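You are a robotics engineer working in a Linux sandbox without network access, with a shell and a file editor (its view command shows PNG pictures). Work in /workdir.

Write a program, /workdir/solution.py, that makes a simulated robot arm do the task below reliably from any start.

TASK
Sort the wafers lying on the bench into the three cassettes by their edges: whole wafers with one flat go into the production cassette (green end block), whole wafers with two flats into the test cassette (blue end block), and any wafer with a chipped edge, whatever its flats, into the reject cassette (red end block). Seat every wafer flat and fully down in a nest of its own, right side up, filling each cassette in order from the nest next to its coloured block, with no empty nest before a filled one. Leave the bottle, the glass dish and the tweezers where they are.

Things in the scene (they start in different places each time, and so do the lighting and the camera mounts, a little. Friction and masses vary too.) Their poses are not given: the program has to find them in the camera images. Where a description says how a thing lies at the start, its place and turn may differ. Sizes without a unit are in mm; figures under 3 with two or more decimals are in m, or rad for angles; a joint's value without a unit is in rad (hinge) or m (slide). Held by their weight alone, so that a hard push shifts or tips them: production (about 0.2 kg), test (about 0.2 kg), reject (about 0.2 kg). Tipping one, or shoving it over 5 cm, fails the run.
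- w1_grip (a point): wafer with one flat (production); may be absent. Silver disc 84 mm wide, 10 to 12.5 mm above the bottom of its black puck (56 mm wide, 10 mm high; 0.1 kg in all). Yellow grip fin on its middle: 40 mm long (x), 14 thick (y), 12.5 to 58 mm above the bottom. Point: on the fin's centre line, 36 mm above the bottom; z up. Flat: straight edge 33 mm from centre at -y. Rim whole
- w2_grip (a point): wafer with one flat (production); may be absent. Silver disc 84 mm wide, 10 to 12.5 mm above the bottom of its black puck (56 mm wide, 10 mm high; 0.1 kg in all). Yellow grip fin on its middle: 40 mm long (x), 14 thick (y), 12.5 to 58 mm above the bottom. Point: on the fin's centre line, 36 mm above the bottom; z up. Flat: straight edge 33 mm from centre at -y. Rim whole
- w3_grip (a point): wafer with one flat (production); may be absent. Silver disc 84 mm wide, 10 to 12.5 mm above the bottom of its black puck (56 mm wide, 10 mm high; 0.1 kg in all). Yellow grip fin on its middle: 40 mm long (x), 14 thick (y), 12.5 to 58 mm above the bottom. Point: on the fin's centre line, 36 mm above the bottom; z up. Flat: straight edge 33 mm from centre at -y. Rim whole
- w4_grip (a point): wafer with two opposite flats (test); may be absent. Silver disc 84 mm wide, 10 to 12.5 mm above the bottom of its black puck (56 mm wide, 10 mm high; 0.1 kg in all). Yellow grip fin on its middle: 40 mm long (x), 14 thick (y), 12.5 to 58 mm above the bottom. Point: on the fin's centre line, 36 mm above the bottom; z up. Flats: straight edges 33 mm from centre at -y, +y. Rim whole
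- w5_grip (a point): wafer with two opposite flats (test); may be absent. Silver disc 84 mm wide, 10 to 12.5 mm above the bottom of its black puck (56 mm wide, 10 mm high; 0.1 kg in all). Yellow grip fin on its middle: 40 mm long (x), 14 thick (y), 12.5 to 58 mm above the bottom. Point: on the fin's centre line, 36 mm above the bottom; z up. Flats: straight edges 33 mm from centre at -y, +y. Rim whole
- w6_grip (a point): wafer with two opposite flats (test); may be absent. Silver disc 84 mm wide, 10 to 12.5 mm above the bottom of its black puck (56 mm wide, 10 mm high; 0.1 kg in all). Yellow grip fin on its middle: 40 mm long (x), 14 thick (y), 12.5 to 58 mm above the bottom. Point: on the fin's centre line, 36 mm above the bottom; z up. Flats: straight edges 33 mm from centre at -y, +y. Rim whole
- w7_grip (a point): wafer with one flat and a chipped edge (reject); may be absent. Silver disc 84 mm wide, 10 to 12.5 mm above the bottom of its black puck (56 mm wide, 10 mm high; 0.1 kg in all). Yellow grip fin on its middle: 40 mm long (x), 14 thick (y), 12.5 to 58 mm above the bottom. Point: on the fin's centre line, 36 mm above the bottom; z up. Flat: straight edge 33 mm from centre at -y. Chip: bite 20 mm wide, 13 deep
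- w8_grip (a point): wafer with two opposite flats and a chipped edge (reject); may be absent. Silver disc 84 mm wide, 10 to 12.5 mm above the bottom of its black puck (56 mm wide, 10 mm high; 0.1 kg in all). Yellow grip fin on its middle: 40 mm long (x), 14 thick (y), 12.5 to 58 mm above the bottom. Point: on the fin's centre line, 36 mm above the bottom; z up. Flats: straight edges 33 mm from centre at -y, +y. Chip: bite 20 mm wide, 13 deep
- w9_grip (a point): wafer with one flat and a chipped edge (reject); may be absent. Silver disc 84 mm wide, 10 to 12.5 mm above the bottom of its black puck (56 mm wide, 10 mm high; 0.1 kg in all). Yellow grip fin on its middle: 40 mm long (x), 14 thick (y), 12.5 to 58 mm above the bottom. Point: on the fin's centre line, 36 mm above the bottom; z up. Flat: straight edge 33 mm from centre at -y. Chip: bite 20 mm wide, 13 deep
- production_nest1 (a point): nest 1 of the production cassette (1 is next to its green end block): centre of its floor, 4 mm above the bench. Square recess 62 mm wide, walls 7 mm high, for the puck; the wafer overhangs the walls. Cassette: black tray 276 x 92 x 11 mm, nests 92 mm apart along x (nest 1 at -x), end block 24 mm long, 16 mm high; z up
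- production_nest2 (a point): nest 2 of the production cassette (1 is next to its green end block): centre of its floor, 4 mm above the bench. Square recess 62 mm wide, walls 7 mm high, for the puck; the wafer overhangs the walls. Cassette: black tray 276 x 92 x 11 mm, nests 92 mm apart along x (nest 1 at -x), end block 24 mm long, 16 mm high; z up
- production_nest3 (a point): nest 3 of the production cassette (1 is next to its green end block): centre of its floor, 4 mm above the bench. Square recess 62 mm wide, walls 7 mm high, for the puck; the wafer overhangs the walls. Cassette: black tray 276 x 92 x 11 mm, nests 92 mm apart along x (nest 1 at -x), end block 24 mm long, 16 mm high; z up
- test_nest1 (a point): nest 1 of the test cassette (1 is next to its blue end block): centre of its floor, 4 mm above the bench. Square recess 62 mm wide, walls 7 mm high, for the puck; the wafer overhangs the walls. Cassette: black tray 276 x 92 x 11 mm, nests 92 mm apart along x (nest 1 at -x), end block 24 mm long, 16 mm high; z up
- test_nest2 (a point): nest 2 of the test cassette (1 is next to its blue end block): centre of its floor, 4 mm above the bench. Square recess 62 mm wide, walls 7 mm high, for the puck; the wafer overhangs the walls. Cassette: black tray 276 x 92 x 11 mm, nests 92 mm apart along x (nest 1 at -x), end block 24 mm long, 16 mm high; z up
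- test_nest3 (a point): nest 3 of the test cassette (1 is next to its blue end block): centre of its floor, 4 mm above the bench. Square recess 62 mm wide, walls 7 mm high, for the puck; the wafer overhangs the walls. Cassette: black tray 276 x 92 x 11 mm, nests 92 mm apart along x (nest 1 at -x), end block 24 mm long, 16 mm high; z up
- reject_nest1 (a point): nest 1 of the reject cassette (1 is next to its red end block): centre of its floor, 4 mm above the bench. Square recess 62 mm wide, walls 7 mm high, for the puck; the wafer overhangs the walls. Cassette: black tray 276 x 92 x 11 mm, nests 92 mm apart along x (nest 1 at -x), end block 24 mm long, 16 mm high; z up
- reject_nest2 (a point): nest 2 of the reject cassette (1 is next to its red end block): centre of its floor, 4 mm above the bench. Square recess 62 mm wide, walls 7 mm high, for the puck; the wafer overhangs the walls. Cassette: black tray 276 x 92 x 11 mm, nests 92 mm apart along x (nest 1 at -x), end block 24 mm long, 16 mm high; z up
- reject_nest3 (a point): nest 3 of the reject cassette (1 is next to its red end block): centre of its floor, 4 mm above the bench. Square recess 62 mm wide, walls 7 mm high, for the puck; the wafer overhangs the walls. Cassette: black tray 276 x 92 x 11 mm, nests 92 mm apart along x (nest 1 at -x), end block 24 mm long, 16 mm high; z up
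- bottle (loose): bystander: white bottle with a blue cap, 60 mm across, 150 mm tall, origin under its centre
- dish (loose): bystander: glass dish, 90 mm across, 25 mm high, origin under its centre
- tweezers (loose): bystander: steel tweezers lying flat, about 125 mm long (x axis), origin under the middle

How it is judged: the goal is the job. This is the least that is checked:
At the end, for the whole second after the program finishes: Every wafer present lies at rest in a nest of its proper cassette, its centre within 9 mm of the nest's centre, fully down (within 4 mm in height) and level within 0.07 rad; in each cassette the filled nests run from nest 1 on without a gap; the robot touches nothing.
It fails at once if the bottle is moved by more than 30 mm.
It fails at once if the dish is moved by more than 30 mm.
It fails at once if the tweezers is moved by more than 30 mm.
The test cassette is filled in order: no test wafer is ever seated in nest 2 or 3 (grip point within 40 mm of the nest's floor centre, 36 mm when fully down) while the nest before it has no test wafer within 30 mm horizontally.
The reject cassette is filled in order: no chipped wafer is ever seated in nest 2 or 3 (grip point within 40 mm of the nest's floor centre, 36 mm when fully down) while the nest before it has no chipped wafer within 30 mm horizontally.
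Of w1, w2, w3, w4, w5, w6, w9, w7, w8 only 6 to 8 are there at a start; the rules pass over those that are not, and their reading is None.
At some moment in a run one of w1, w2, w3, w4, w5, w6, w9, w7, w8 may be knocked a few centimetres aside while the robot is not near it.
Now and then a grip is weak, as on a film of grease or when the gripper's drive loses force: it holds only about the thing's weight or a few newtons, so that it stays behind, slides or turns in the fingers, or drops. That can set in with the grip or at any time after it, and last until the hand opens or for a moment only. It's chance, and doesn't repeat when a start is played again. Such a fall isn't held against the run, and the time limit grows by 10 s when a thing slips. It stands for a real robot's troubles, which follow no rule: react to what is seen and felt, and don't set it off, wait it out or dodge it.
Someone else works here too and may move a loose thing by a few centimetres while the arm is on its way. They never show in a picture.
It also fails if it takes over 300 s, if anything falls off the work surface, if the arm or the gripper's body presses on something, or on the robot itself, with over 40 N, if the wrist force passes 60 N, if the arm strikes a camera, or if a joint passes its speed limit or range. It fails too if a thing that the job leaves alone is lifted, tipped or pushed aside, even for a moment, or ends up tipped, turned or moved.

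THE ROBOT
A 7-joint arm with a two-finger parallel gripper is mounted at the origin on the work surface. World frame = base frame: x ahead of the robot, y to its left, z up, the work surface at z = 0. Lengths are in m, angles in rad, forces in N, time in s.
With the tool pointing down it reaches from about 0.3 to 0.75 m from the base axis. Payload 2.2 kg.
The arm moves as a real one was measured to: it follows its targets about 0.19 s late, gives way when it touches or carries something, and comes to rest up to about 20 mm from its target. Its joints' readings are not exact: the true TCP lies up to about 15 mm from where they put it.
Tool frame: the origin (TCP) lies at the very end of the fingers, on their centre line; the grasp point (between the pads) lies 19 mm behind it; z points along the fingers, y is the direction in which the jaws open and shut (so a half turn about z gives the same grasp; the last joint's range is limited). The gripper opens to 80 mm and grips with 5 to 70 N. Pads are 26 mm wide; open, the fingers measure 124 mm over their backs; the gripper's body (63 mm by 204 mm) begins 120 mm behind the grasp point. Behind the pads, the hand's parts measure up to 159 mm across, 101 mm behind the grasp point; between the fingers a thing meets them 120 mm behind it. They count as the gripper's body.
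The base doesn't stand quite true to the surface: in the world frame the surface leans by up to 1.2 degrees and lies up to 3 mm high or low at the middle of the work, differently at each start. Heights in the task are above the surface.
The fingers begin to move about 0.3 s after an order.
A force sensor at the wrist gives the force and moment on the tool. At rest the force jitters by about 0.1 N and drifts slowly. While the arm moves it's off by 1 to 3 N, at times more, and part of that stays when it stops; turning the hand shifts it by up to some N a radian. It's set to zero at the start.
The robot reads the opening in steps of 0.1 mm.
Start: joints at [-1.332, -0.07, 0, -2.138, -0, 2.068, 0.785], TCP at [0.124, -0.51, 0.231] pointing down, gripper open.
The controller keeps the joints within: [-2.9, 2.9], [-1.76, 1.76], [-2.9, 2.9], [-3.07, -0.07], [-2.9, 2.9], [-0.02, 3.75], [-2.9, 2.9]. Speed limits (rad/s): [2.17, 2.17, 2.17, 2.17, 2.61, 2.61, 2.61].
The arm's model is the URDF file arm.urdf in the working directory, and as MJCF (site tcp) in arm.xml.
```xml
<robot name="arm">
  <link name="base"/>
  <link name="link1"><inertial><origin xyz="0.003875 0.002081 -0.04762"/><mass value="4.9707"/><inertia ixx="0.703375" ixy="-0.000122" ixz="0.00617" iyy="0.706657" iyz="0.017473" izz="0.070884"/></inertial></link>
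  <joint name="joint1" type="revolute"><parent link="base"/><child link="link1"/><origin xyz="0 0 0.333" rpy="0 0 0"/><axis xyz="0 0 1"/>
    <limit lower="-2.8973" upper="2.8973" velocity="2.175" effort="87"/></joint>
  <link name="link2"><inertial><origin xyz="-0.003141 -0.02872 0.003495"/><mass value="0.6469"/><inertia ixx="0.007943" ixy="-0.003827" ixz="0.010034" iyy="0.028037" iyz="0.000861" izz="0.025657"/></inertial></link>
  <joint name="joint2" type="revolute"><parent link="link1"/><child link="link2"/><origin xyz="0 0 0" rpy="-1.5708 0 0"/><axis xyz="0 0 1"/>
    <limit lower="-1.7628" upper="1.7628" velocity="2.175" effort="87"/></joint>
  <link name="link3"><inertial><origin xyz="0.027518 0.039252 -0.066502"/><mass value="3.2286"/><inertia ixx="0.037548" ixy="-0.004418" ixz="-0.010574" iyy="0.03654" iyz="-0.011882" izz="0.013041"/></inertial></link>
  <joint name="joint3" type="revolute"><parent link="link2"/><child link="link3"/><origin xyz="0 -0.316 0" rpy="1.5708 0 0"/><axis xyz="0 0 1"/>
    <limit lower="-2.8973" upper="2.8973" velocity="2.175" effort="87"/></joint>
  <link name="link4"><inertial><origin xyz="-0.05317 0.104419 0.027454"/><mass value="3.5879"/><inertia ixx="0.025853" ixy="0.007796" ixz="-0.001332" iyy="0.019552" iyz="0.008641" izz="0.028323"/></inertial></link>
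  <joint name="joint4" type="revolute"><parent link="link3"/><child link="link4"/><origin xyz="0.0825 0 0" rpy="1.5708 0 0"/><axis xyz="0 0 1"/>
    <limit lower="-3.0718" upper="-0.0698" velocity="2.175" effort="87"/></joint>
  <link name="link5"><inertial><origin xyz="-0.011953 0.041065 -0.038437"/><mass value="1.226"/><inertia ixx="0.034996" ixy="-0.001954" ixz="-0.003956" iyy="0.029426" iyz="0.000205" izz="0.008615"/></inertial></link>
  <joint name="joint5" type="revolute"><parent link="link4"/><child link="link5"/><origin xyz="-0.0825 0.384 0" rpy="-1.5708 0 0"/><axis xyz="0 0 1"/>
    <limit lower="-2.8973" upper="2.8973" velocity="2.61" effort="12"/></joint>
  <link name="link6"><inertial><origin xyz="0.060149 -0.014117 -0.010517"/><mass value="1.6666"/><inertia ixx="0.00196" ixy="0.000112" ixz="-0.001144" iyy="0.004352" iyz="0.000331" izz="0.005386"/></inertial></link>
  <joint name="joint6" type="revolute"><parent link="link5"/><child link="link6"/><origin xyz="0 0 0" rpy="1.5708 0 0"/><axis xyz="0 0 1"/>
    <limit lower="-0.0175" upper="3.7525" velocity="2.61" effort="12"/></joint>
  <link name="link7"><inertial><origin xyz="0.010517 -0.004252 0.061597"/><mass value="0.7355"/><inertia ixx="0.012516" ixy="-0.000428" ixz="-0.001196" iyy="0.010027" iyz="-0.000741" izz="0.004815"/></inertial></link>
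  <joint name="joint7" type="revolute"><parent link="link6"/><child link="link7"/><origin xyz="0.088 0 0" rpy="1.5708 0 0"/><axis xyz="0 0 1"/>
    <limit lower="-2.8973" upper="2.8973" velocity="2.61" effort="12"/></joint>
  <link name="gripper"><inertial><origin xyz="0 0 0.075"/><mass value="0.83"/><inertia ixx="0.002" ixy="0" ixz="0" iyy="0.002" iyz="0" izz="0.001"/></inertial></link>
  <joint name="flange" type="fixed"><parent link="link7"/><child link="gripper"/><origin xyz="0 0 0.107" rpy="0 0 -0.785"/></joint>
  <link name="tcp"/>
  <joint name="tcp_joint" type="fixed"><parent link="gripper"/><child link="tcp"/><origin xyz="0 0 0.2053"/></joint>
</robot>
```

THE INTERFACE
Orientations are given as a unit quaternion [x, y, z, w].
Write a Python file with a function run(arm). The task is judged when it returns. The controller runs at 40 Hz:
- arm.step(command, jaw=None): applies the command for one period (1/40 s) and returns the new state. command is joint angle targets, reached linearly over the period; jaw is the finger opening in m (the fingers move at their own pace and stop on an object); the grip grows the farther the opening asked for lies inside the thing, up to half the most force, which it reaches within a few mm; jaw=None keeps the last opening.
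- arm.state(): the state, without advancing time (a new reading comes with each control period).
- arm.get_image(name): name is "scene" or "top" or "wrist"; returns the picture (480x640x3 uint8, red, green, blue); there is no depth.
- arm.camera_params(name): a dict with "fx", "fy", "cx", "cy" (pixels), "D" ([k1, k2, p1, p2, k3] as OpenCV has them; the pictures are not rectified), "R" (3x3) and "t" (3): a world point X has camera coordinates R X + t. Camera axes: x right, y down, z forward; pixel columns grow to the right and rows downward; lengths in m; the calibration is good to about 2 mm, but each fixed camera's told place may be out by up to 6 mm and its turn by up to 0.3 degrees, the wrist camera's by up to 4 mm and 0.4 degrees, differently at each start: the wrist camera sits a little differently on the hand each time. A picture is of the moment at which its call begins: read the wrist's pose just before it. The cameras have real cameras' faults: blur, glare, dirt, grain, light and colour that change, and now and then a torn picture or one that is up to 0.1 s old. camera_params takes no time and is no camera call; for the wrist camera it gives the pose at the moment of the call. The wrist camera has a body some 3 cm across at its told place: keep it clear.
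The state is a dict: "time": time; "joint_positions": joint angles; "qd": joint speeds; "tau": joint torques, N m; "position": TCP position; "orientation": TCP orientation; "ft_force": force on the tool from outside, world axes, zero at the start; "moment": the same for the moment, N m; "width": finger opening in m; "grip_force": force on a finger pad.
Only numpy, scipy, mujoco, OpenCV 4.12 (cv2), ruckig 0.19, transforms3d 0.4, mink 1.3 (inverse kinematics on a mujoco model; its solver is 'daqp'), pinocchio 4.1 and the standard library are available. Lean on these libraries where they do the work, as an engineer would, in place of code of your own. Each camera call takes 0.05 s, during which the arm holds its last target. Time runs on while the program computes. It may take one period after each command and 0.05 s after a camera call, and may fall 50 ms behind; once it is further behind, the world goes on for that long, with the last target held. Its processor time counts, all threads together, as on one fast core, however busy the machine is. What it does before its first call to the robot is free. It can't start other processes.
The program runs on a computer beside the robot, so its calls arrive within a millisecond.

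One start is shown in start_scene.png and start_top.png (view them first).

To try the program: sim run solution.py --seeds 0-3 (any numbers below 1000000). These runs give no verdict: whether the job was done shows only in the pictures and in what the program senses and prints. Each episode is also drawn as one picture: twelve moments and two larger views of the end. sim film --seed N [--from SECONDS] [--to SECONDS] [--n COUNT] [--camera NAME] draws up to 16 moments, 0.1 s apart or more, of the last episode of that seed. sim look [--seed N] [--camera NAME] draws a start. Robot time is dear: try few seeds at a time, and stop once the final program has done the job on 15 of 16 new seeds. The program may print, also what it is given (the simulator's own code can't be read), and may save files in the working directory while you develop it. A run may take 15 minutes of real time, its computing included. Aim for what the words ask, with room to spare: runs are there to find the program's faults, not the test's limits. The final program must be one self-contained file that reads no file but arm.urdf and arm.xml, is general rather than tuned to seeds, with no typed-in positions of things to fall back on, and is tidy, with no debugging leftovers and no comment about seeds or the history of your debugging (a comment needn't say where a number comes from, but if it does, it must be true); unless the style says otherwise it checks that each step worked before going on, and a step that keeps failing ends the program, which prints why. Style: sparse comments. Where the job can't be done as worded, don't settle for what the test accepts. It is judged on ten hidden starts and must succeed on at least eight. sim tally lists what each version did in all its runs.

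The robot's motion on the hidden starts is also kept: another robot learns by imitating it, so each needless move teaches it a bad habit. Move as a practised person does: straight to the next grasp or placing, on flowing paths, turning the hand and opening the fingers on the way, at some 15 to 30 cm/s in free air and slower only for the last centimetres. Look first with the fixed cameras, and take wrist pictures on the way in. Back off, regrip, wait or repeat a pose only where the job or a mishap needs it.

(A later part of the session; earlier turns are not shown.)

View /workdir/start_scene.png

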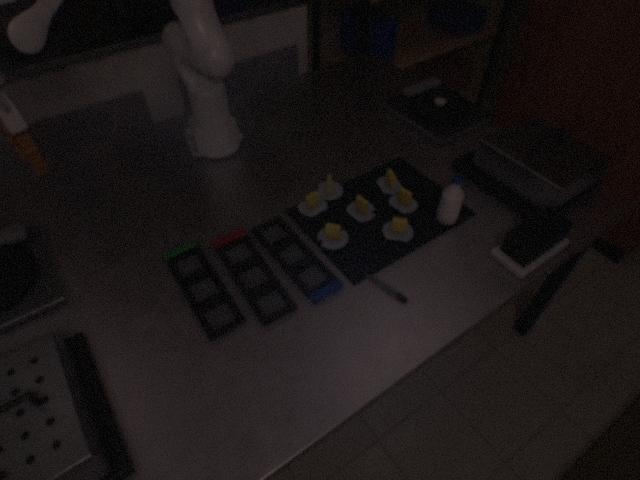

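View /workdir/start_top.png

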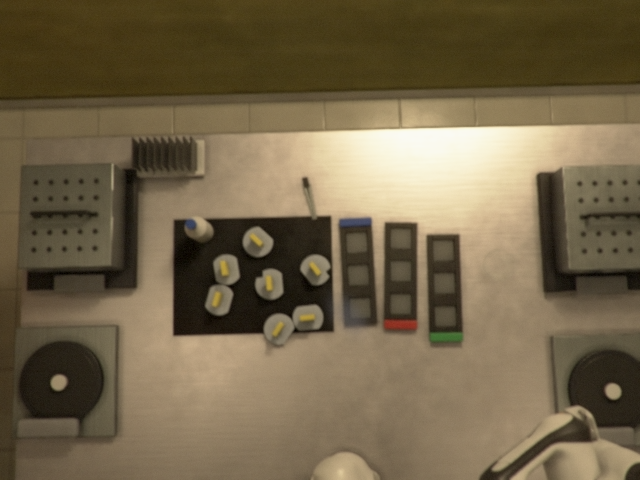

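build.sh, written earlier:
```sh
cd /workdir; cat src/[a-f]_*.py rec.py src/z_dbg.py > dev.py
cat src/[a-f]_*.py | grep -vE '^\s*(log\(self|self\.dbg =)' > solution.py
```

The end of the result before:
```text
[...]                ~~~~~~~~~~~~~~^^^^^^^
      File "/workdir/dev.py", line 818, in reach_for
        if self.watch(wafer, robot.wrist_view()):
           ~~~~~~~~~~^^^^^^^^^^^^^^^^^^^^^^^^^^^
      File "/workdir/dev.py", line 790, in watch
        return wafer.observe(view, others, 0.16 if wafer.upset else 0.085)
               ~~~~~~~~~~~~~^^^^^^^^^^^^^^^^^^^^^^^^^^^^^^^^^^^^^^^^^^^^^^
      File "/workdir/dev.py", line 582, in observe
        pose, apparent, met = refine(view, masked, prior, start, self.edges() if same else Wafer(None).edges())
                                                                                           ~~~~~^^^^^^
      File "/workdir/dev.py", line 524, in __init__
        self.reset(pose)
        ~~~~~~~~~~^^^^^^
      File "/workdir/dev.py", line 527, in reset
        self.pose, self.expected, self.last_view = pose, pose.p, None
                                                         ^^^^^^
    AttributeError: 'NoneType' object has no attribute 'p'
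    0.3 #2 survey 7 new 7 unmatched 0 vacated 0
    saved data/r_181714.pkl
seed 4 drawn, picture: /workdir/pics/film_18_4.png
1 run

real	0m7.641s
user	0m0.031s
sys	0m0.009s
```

```bash
cd /workdir; sed -i 's/Wafer(None).edges()/ANY_WAFER/; s/^FIN_BOX = /ANY_WAFER = join(only(RIM, ~(CUT[-1] | CUT[1])), FIN)\nFIN_BOX = /' src/e_vision.py; wc -l src/*; sh build.sh; time sim run dev.py --seeds 4
```

```text
   20 src/a_head.py
   18 src/b_const.py
   21 src/c_util.py
  151 src/d_motion.py
  480 src/e_vision.py
  343 src/f_job.py
   14 src/z_dbg.py
 1047 total
seed 4: stopped at 69.60 s: the program stopped with an error, or used up its computing time (69.6 s)
  peaks (forces smoothed over 0.04 s; joint_speed as a share of its limit): {'wrist_N': 7.48, 'joint_speed': 0.77}
  printed:
    Traceback (most recent call last):
      File "/workdir/dev.py", line 1062, in run
        finally: arm.save('r',_LOG)
                 ~~~~~~~~^^^^^^^^^^
      File "/workdir/dev.py", line 1048, in save
        pickle.dump(dict(steps=s.steps,pics=s.pics,extra=extra),open(f'data/{tag}_{k}.pkl','wb')); print('saved',f'data/{tag}_{k}.pkl')
        ~~~~~~~~~~~^^^^^^^^^^^^^^^^^^^^^^^^^^^^^^^^^^^^^^^^^^^^^^^^^^^^^^^^^^^^^^^^^^^^^^^^^^^^^^
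    OSError: [Errno 27] File too large
    0.3 #2 survey 7 new 7 unmatched 0 vacated 0
    4.3 #10 close test True [3.8 4.8] -0.34 [499.  90.  11.] off [12. -2. 11.]
    8.7 #24 seat 0 far 0.5 above 2.9 push 4.2 waited 1.55 hold [ 0.   0.5 29.5] [-0.01  0.01]
    9.7 #28 check [-0.1  1.   4.2] 0.017
    12.1 #37 close reject True [-5.6  5.1] 0.54 [611.  78.   9.] off [13. -1.  9.]
    16.9 #53 seat 0 far 0.7 above 2.9 push 4.9 waited 1.38 hold [-0.   0.5 26.6] [0.02 0.01]
    17.9 #57 check [ 0.1 -1.2  3.1] 0.021
    21.3 #66 close production True [ 5.6 -6.1] -0.38 [570. 165.   8.] off [13. -0.  8.]
    25.0 #80 seat 0 far 0.8 above 3.1 push 6.0 waited 1.38 hold [ 0.4  0.6 26.2] [-0.01  0.01]
    26.1 #84 check [ 0.5 -0.3  3.8] 0.023
    29.3 #96 close test False [8.6 6.9] 0.0 [413. 205.   7.] off [11.  0.  7.]
    34.2 #112 seat 1 far 0.7 above 2.2 push 4.4 waited 1.80 hold [-0.6  0.6 25.9] [0.01 0.01]
    35.2 #116 check [-0.4  0.7  2.9] 0.025
    38.0 #125 close reject True [-4.8  5.3] 0.57 [656. 185.   8.] off [12. -1.  8.]
    42.9 #141 seat 1 far 0.4 above 1.8 push 4.2 waited 1.32 hold [-0.2  0.7 30.1] [-0. -0.]
    44.0 #145 check [ 0.  -0.8  3.9] 0.016
    47.7 #152 close production True [ 3.3 -4.6] -0.41 [522. 302.   9.] off [11.  1.  9.]
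    52.1 #167 seat 1 far 0.6 above 1.3 push 1.3 waited 1.45 hold [ 0.1  0.4 27.8] [-0.03  0.01]
    53.1 #171 check [ 1.9 -0.7  7.5] 0.046
    53.2 #172 check [ 1.1 -0.4  5.6] 0.026
    53.4 #173 check [ 0.9 -0.4  5.9] 0.021
    The wafer is not down in its nest.
    56.3 #185 close production True [ 6.6 -5.8] -0.35 [566. -32.  11.] off [11.  1.  9.]
    58.5 #191 seat 1 far 0.6 above 2.2 push 4.1 waited 1.35 hold [ 0.6  0.7 25.6] [-0.03 -0.  ]
    59.5 #195 check [-0.  -0.4  3.2] 0.021
    63.3 #207 close production False [-7.4  4.7] 0.0 [348. 366.   6.] off [8. 3. 6.]
    67.9 #222 seat 2 far 0.1 above 1.4 push 0.4 waited 1.30 hold [-0.   0.9 27.1] [-0. -0.]
    68.9 #226 check [ 0.5 -0.3  1.2] 0.019
    Seated: 2 reject, 3 production, 2 test
seed 4 drawn, picture: /workdir/pics/film_19_4.png
1 run

real	2m34.816s
user	0m0.029s
sys	0m0.018s
```

View /workdir/pics/film_19_4.png

```bash
cd /workdir; ls -la data/r_*; df -h . | tail -1
```

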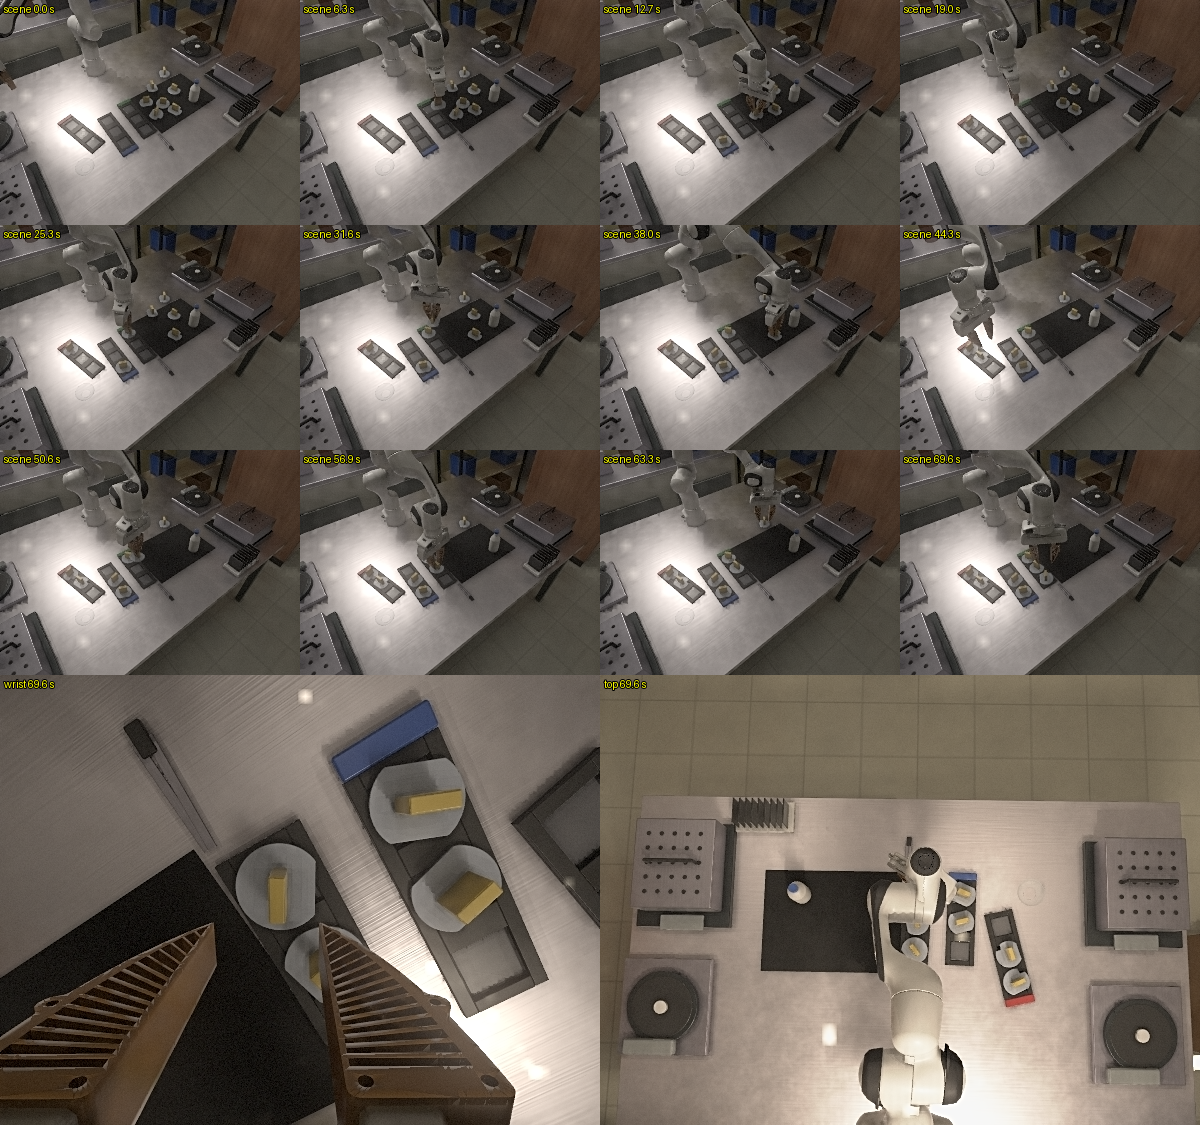

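```text
-rw-r--r-- 1 agent agent 67108864 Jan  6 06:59 data/r_181714.pkl
/dev/vda        252G  2.4G   79G   3% /
```

```bash
cd /workdir; rm data/r_*; python3 - <<'E'
s=open('rec.py').read()
s=s.replace("pics=s.pics,","pics=[(*p[:3],cv2.imencode('.jpg',p[3][...,::-1],[1,96,cv2.IMWRITE_JPEG_SAMPLING_FACTOR,cv2.IMWRITE_JPEG_SAMPLING_FACTOR_444])[1]) for p in s.pics[:380]],")
open('rec.py','w').write(s)
s=open('lib.py').read()
s=s.replace("v=View(im,par)","im=im if im.ndim==3 else cv2.imdecode(im,1)[...,::-1].copy();v=View(im,par)")
open('lib.py','w').write(s)
s=open('src/e_vision.py').read()
s=s.replace("cv2.transform(cv2.log(self.rgb + 40), opponent)","cv2.transform(self.rgb, opponent)")
s=s.replace("""        crisp = np.maximum(0, self.slope - (slope[:, :-6] + slope[:, 6:]) / 2) ** 2
        self.strength = crisp / (crisp + 0.015 ** 2)""","""        crisp = np.maximum(0, self.slope - (slope[:, :-6] + slope[:, 6:]) / 2) / (colour[:, 4:-4, 0] + 40)
        self.strength = crisp ** 2 / (crisp ** 2 + 0.015 ** 2)""")
open('src/e_vision.py','w').write(s)
E
sh build.sh; time sim run dev.py --seeds 5-6
```

```text
seed 5: ran (71.09 s, 0.64 s of it while the program computed)
  peaks (forces smoothed over 0.04 s; joint_speed as a share of its limit): {'wrist_N': 7.17, 'joint_speed': 0.52}; upsets: ['w7 knocked at 61.9 s']
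  printed:
    0.3 #2 survey 7 new 7 unmatched 0 vacated 0
    4.3 #10 close production True [-4.8  3.6] -0.22 [492.  79.   5.] off [ 9. -4.  5.]
    9.0 #25 seat 0 far 0.4 above 1.1 push 0.3 waited 1.47 hold [ 3.   1.5 34.4] [-0.17  0.02]
    10.0 #29 check [-1.6  1.1  1.5] 0.039
    13.2 #36 close reject True [ 3.4 -3.9] 0.67 [545. 164.   8.] off [10. -4.  8.]
    17.7 #51 seat 0 far 0.5 above 1.1 push -0.5 waited 1.43 hold [-0.4  1.2 26.6] [-0.    0.01]
    18.7 #55 check [ 0.2 -0.3  1.8] 0.025
    22.3 #67 close test False [7.7 6.1] 0.0 [441. 203.   7.] off [ 8. -2.  7.]
    27.8 #86 seat 0 far 0.3 above 3.5 push 4.3 waited 2.70 hold [-0.3  1.3 26.5] [-0.01  0.01]
    28.8 #90 check [-0.4 -0.2  3.2] 0.009
    31.3 #100 close production True [ 5.  -6.4] -0.44 [668. 154.   9.] off [ 7. -4.  9.]
    36.4 #117 seat 1 far 0.7 above 2.2 push 4.7 waited 1.62 hold [-0.2  1.4 27. ] [-0.03  0.  ]
    37.4 #121 check [0.5 0.5 1.9] 0.036
    41.1 #128 close reject True [3.3 2.9] 0.71 [644. 297.  11.] off [10. -1. 11.]
    46.2 #145 seat 1 far 0.8 above 2.1 push 5.1 waited 1.62 hold [ 0.3  1.3 25.9] [-0.01 -0.  ]
    47.2 #149 check [ 0.1 -0.6  1.6] 0.02
    51.4 #161 close reject False [ 6.6 -7.9] 0.36 [371. 298.   7.] off [ 7. -1.  7.]
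    56.6 #177 seat 2 far 0.5 above 2.0 push 4.2 waited 1.75 hold [-0.4  1.3 25.3] [0.01 0.01]
    56.9 #180 survey 3 new 0 unmatched 0 vacated 1
    57.6 #181 check [ 0.8 -0.5  4.5] 0.009
    62.2 #193 close test False [6.9 5.6] 0.0 [439. 447.  11.] off [ 7. -1. 11.]
    67.4 #211 seat 1 far 0.2 above 1.3 push 0.0 waited 1.65 hold [-0.1  1.2 25.4] [-0.01  0.01]
    68.4 #215 check [-0.4 -0.9  0.1] 0.028
    Seated: 3 reject, 2 production, 2 test
    saved data/r_195383.pkl
seed 6: ran (77.88 s, 0.76 s of it while the program computed)
  peaks (forces smoothed over 0.04 s; joint_speed as a share of its limit): {'wrist_N': 7.07, 'joint_speed': 0.71}; upsets: ['w1 knocked at 21.8 s']
  printed:
    0.3 #2 survey 7 new 7 unmatched 0 vacated 0
    4.1 #10 close test True [3.4 3.6] -0.35 [601.  59.  12.] off [ 6.  3. 12.]
    8.6 #24 seat 0 far 0.4 above 1.4 push 0.1 waited 1.50 hold [-0.6  1.7 26. ] [0.01 0.01]
    9.6 #28 check [-0.3  0.   0.8] 0.023
    14.8 #46 close production False [  9.6 -12.9] 0.0 [669. 154.  14.] off [ 7.  2. 14.]
    19.2 #61 seat 0 far 0.5 above 3.0 push 5.4 waited 1.53 hold [-0.5  1.6 25.7] [0.01 0.01]
    20.2 #65 check [-0.  -0.3  2.6] 0.017
    25.6 #85 close reject True [  9.8 -15.3] 0.62 [569. 196.  13.] off [11.  3. 13.]
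    29.6 #99 seat 0 far 0.6 above 2.7 push 6.4 waited 1.38 hold [ 0.4  1.5 26.1] [0.01 0.01]
    30.6 #103 check [ 1.3 -0.3  3.4] 0.02
    34.9 #118 close reject True [ 7.8 -8.8] 0.45 [366. 229.  12.] off [ 6.  5. 12.]
    39.1 #133 seat 1 far 0.5 above 1.1 push 0.1 waited 1.23 hold [-0.5  1.4 24.7] [0.01 0.01]
    40.1 #137 check [ 0.7 -0.7  1. ] 0.024
    42.7 #144 close reject True [3.1 3.6] 0.5 [666. 263.  15.] off [10.  1. 15.]
    43.2 #147 survey 4 new 0 unmatched 1 vacated 1
    The cassette is not as expected; looking again from above.
    The cassette is not as expected; looking again from above.
    The cassette is not as expected; looking again from above.
    The cassette is not as expected; looking again from above.
    The cassette is not as expected; looking again from above.
    Stopped: nest 3 of the reject cassette could not be reached.
    saved data/r_60790.pkl
seed 5 drawn, picture: /workdir/pics/film_21_5.png
seed 6 drawn, picture: /workdir/pics/film_21_6.png
2 run

real	2m16.253s
user	0m0.022s
sys	0m0.014s
```

```bash
cd /workdir; cat > show.py <<'E'
from lib import *
d=pickle.load(open(f'data/r_{sys.argv[1]}.pkl','rb'));L={n:(t,a) for t,n,a in d['extra'] if a[0] in 'WC'}
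if len(sys.argv)>2 and ':' in sys.argv[2]:
  a,b=map(int,sys.argv[2].split(':'))
  for n in range(a,b):
    if n not in L: continue
    t,a=L[n];st=d['pics'][n][1]
    if a[0]=='W': print(n,'%.2f'%t,'W rel',np.round((st['position']-a[2][0])*1e3),ps(Pose(*a[2][:2])),'met %.2f'%a[2][2],np.array(list(a[3].values())),'%.2f'%a[4],a[5])
    else: print(n,'%.2f'%t,'H %.2f'%a[1][2],a[2]*1e3,a[3][:2,2],'w %.1f g %.0f'%(st['width']*1e3,st['grip_force']),a[4] and ps(Pose(*a[4][:2]))+' met %.2f'%a[4][2],a[5] and round(a[5]*1e3,2),'far %.1f above %.1f'%(a[7]*1e3,a[8]*1e3))
else:
  T=[]
  for n in map(int,sys.argv[2:]):
    v=mkview(d['pics'][n]);it=[]
    if n in L:
        a=L[n][1]
        if a[0]=='W': it=[(Pose(*a[2][:2])(np.r_[RIM.points[::2],FIN.points]),(0,255,0))]
        else:
            it=[(Pose(*a[1][:2])(np.r_[RIM.points[::2],FIN.points]),(0,255,0))]
            if a[4]: p=Pose(*a[4][:2]);it.append((p(tray_edges(p,v.eye).points),(0,255,255)))
    T.append(draw(v,it,str(n)))
  tile(T,3)
E
python3 show.py 60790 147:172; python3 show.py 60790 28:47;  python3 show.py 195383 2:26; python3 show.py 60790 150 151 152 153 156 147 33 38 44
```

View /workdir/m.png

```text
148 43.55 H 0.85 [ 0.04  1.59 37.74] [0.01 0.  ] w 11.8 g 35 None None far 308.5 above 1.0
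149 43.92 H 0.87 [ 0.06  1.61 37.94] [0.01 0.  ] w 11.8 g 35 None None far 307.5 above 11.2
150 44.30 H 0.87 [ 0.08  1.62 38.1 ] [0.01 0.  ] w 11.8 g 35 None None far 293.5 above 78.4
151 44.67 H 0.86 [ 0.16  1.58 38.28] [0.01 0.  ] w 11.8 g 35 None None far 206.6 above 91.7
152 44.90 H 0.88 [ 0.2   1.55 38.39] [0.01 0.01] w 11.8 g 35 [559.69 -56.08   7.5 ] [-0.59  0.37] 4.0 met 0.93 8.68 far 148.0 above 89.7
153 45.10 H 0.84 [ 0.19  1.5  38.54] [0.01 0.01] w 11.8 g 35 [558.5  -56.44   7.38] [-0.54  0.39] 4.0 met 0.93 7.21 far 99.2 above 92.1
154 45.30 H 0.82 [ 0.14  1.43 38.67] [0.   0.01] w 11.8 g 35 [557.23 -56.35   7.41] [-0.58  0.39] 4.0 met 0.96 6.16 far 49.9 above 93.1
155 45.50 H 0.79 [ 0.28  1.44 38.84] [0.   0.01] w 11.8 g 35 [556.28 -56.4    7.46] [-0.64  0.37] 4.1 met 0.55 None far 13.6 above 91.3
156 45.70 H 0.82 [ 0.29  1.45 38.95] [0.   0.01] w 11.8 g 35 [555.95 -56.16   8.33] [-0.59  0.38] 4.1 met 0.58 None far 0.7 above 71.1
157 45.90 H 0.86 [ 0.23  1.45 39.03] [-0.    0.01] w 11.8 g 35 [555.93 -55.94   8.16] [-0.6   0.38] 4.1 met 0.55 None far 1.7 above 42.8
158 46.10 H 0.85 [ 0.22  1.43 39.13] [-0.    0.01] w 11.8 g 35 [555.89 -55.67   8.05] [-0.61  0.39] 4.0 met 0.55 None far 0.8 above 35.7
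159 46.30 H 0.86 [ 0.26  1.4  39.2 ] [-0.    0.02] w 11.8 g 35 [555.84 -56.23   7.94] [-0.6   0.38] 4.1 met 0.52 None far 1.2 above 52.0
160 46.50 H 0.80 [ 0.28  1.4  39.26] [-0.    0.02] w 11.8 g 35 [555.91 -56.51   8.35] [-0.62  0.37] 4.2 met 0.55 None far 1.2 above 68.9
161 46.70 H 0.80 [ 0.29  1.39 39.35] [-0.    0.02] w 11.8 g 35 [555.99 -56.33   8.21] [-0.62  0.38] 4.1 met 0.55 None far 0.8 above 70.8
162 46.90 H 0.81 [ 0.32  1.36 39.41] [-0.    0.02] w 11.8 g 35 [555.97 -56.45   8.11] [-0.61  0.38] 4.1 met 0.55 None far 0.7 above 70.7
163 47.10 H 0.80 [ 0.31  1.35 39.44] [-0.01  0.02] w 11.8 g 35 [556.03 -56.27   8.19] [-0.61  0.38] 4.1 met 0.55 None far 0.7 above 70.6
164 47.30 H 0.82 [ 0.33  1.33 39.5 ] [-0.01  0.02] w 11.8 g 35 [555.96 -56.34   8.16] [-0.61  0.38] 4.1 met 0.55 None far 0.6 above 70.5
165 47.50 H 0.80 [ 0.33  1.33 39.53] [-0.01  0.02] w 11.8 g 35 [555.91 -56.38   8.14] [-0.61  0.38] 4.1 met 0.55 None far 0.6 above 70.4
169 50.15 H 0.79 [ 0.37  1.38 39.67] [-0.01  0.02] w 11.8 g 35 None None far 384.2 above 141.0
170 50.52 H 0.82 [ 0.4   1.38 39.84] [-0.01  0.02] w 11.8 g 35 None None far 371.6 above 134.7
171 50.90 H 0.82 [ 0.18  1.42 39.96] [-0.    0.02] w 11.8 g 35 None None far 285.3 above 122.6
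29 10.88 W rel [ -40. -180.  114.] [664.05 148.97  15.55] [ 0.13 -0.05] -162.5 met 0.67 [0. 0.] 0.00 False
30 11.07 W rel [ 38. -95. 116.] [598.   116.47  12.28] [ 0.16 -0.06] -156.1 met 0.23 [0. 0.] 0.00 False
31 11.28 W rel [-25. -91. 112.] [666.54 151.77  15.04] [ 0.12 -0.05] 107.5 met 0.63 [ 0.  -0.6] 0.00 False
32 11.47 W rel [-23. -73. 113.] [667.1  152.23  14.06] [ 0.18 -0.09] 131.6 met 0.79 [ 0.59 -1.4 ] 0.00 False
33 11.68 W rel [-20. -64. 114.] [667.51 152.21  14.1 ] [-0.33 -0.23] 128.9 met 0.99 [ 1.14 -2.22] 0.00 False
34 11.88 W rel [-17. -54. 114.] [667.97 152.05  13.99] [-0.46 -0.28] 129.0 met 0.98 [ 1.74 -3.03] 0.00 False
35 12.07 W rel [-15. -43. 113.] [668.29 152.13  13.97] [-0.5  -0.24] 128.8 met 0.99 [ 2.35 -3.84] 0.00 False
36 12.28 W rel [-12. -33. 113.] [668.53 152.38  14.08] [-0.41 -0.23] 128.5 met 0.98 [ 2.97 -4.66] 0.00 False
37 12.47 W rel [ -9. -23. 113.] [668.57 152.83  14.2 ] [-0.43 -0.24] 128.6 met 0.98 [ 3.67 -5.49] 0.00 False
38 12.68 W rel [ -6. -15. 111.] [668.6  153.28  13.9 ] [-0.48 -0.21] 128.7 met 0.97 [ 4.28 -6.32] 0.00 False
39 12.88 W rel [-4. -6. 99.] [668.86 153.69  13.83] [-0.53 -0.17] 128.9 met 0.97 [ 4.86 -7.14] 0.00 False
40 13.07 W rel [-1. -1. 95.] [668.93 153.63  13.85] [-0.52 -0.22] 128.9 met 0.97 [ 5.61 -8.09] 0.00 False
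41 13.28 W rel [-1. -1. 95.] [668.96 153.7   13.71] [-0.51 -0.27] 128.9 met 0.95 [ 6.23 -9.07] 0.00 False
42 13.47 W rel [-1. -1. 95.] [668.94 153.73  13.64] [-0.49 -0.31] 128.9 met 0.96 [  7.   -10.06] 0.00 False
43 13.68 W rel [-1. -1. 95.] [668.92 153.73  13.61] [-0.5  -0.34] 128.9 met 0.95 [  7.64 -11.01] 0.00 False
44 13.88 W rel [ 0. -0. 93.] [668.85 153.7   13.57] [-0.5  -0.33] 129.0 met 0.97 [  8.35 -11.96] 0.00 False
45 14.07 W rel [ 1. -0. 72.] [668.77 153.81  13.52] [-0.48 -0.36] 129.0 met 0.98 [  9.05 -12.95] 0.00 False
46 14.28 W rel [ 1. -1. 44.] [668.65 154.07  13.29] [-0.45 -0.4 ] 129.0 met 0.95 [  9.58 -12.95] 0.00 False
3 2.38 W rel [-102. -156.  149.] [487.19  76.45   3.65] [-0.1   0.07] 136.0 met 0.86 [0.  0.1] 0.00 False
4 2.58 W rel [ -72. -103.  139.] [488.55  76.51   4.85] [-0.17  0.17] 136.3 met 0.88 [0.   0.13] 0.00 False
5 2.77 W rel [-46. -53. 129.] [490.2   77.38   3.92] [-0.33  0.36] 137.0 met 0.92 [-0.47  0.27] 0.00 False
6 2.98 W rel [-26. -15. 121.] [491.44  77.93   5.25] [-0.68  0.05] 137.3 met 0.89 [-1.06  0.67] 0.00 False
7 3.17 W rel [ -9.  -1. 112.] [491.9   77.94   5.02] [-0.82 -0.09] 137.4 met 0.95 [-1.84  1.32] -0.21 True
8 3.38 W rel [-3. -1. 96.] [491.92  78.09   4.64] [-0.89 -0.27] 137.5 met 0.95 [-2.81  2.19] -0.22 True
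9 3.58 W rel [-1. -1. 74.] [491.81  78.33   4.26] [-0.91 -0.41] 137.7 met 0.98 [-3.78  2.96] -0.21 True
10 3.77 W rel [-1. -1. 47.] [491.75  78.62   4.01] [-0.96 -0.47] 137.7 met 0.89 [-4.75  3.63] -0.22 True
14 5.15 H 0.89 [-0.34  1.25 25.51] [0.01 0.  ] w 12.3 g 35 None None far 398.6 above -3.9
15 5.53 H 0.83 [ 3.3   1.85 34.15] [-0.17  0.  ] w 12.0 g 35 None None far 397.9 above 7.6
16 5.90 H 0.83 [ 3.21  1.78 34.1 ] [-0.17  0.01] w 12.0 g 35 None None far 380.6 above 67.5
17 6.28 H 0.73 [ 3.13  1.68 34.12] [-0.17  0.01] w 12.0 g 35 None None far 294.9 above 86.9
18 6.65 H 0.80 [ 3.05  1.65 34.21] [-0.17  0.01] w 12.0 g 35 None None far 197.7 above 85.5
19 6.85 H 0.72 [ 2.88  1.68 34.25] [-0.17  0.01] w 12.0 g 35 [ 511.29 -313.1    -3.1 ] [-0.04 -0.2 ] 4.7 met 0.71 8.77 far 146.3 above 86.4
20 7.05 H 0.76 [ 2.95  1.72 34.3 ] [-0.17  0.01] w 12.0 g 35 [ 510.07 -313.16   -4.11] [-0.47 -0.33] 4.9 met 0.88 7.39 far 98.4 above 94.3
21 7.25 H 0.73 [ 3.01  1.64 34.29] [-0.17  0.01] w 12.0 g 35 [ 508.47 -313.32   -3.41] [-0.75 -0.23] 4.9 met 0.90 6.22 far 48.3 above 95.8
22 7.45 H 0.75 [ 2.95  1.64 34.4 ] [-0.17  0.01] w 12.0 g 35 [ 507.38 -312.6    -4.72] [-0.79  0.18] 4.9 met 0.93 2.15 far 13.9 above 93.6
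23 7.65 H 0.78 [ 2.88  1.59 34.47] [-0.17  0.02] w 12.0 g 35 [ 507.3  -312.24   -4.78] [-0.86  0.45] 5.0 met 0.85 0.35 far 0.3 above 72.5
24 7.85 H 0.85 [ 2.92  1.55 34.46] [-0.16  0.02] w 12.0 g 35 [ 507.21 -312.     -4.8 ] [-0.9   0.63] 5.0 met 0.75 0.35 far 2.4 above 43.0
25 8.05 H 0.85 [ 2.95  1.54 34.43] [-0.17  0.02] w 12.0 g 35 [ 507.32 -311.86   -4.68] [-0.92  0.68] 5.0 met 0.84 0.37 far 0.7 above 19.2
```

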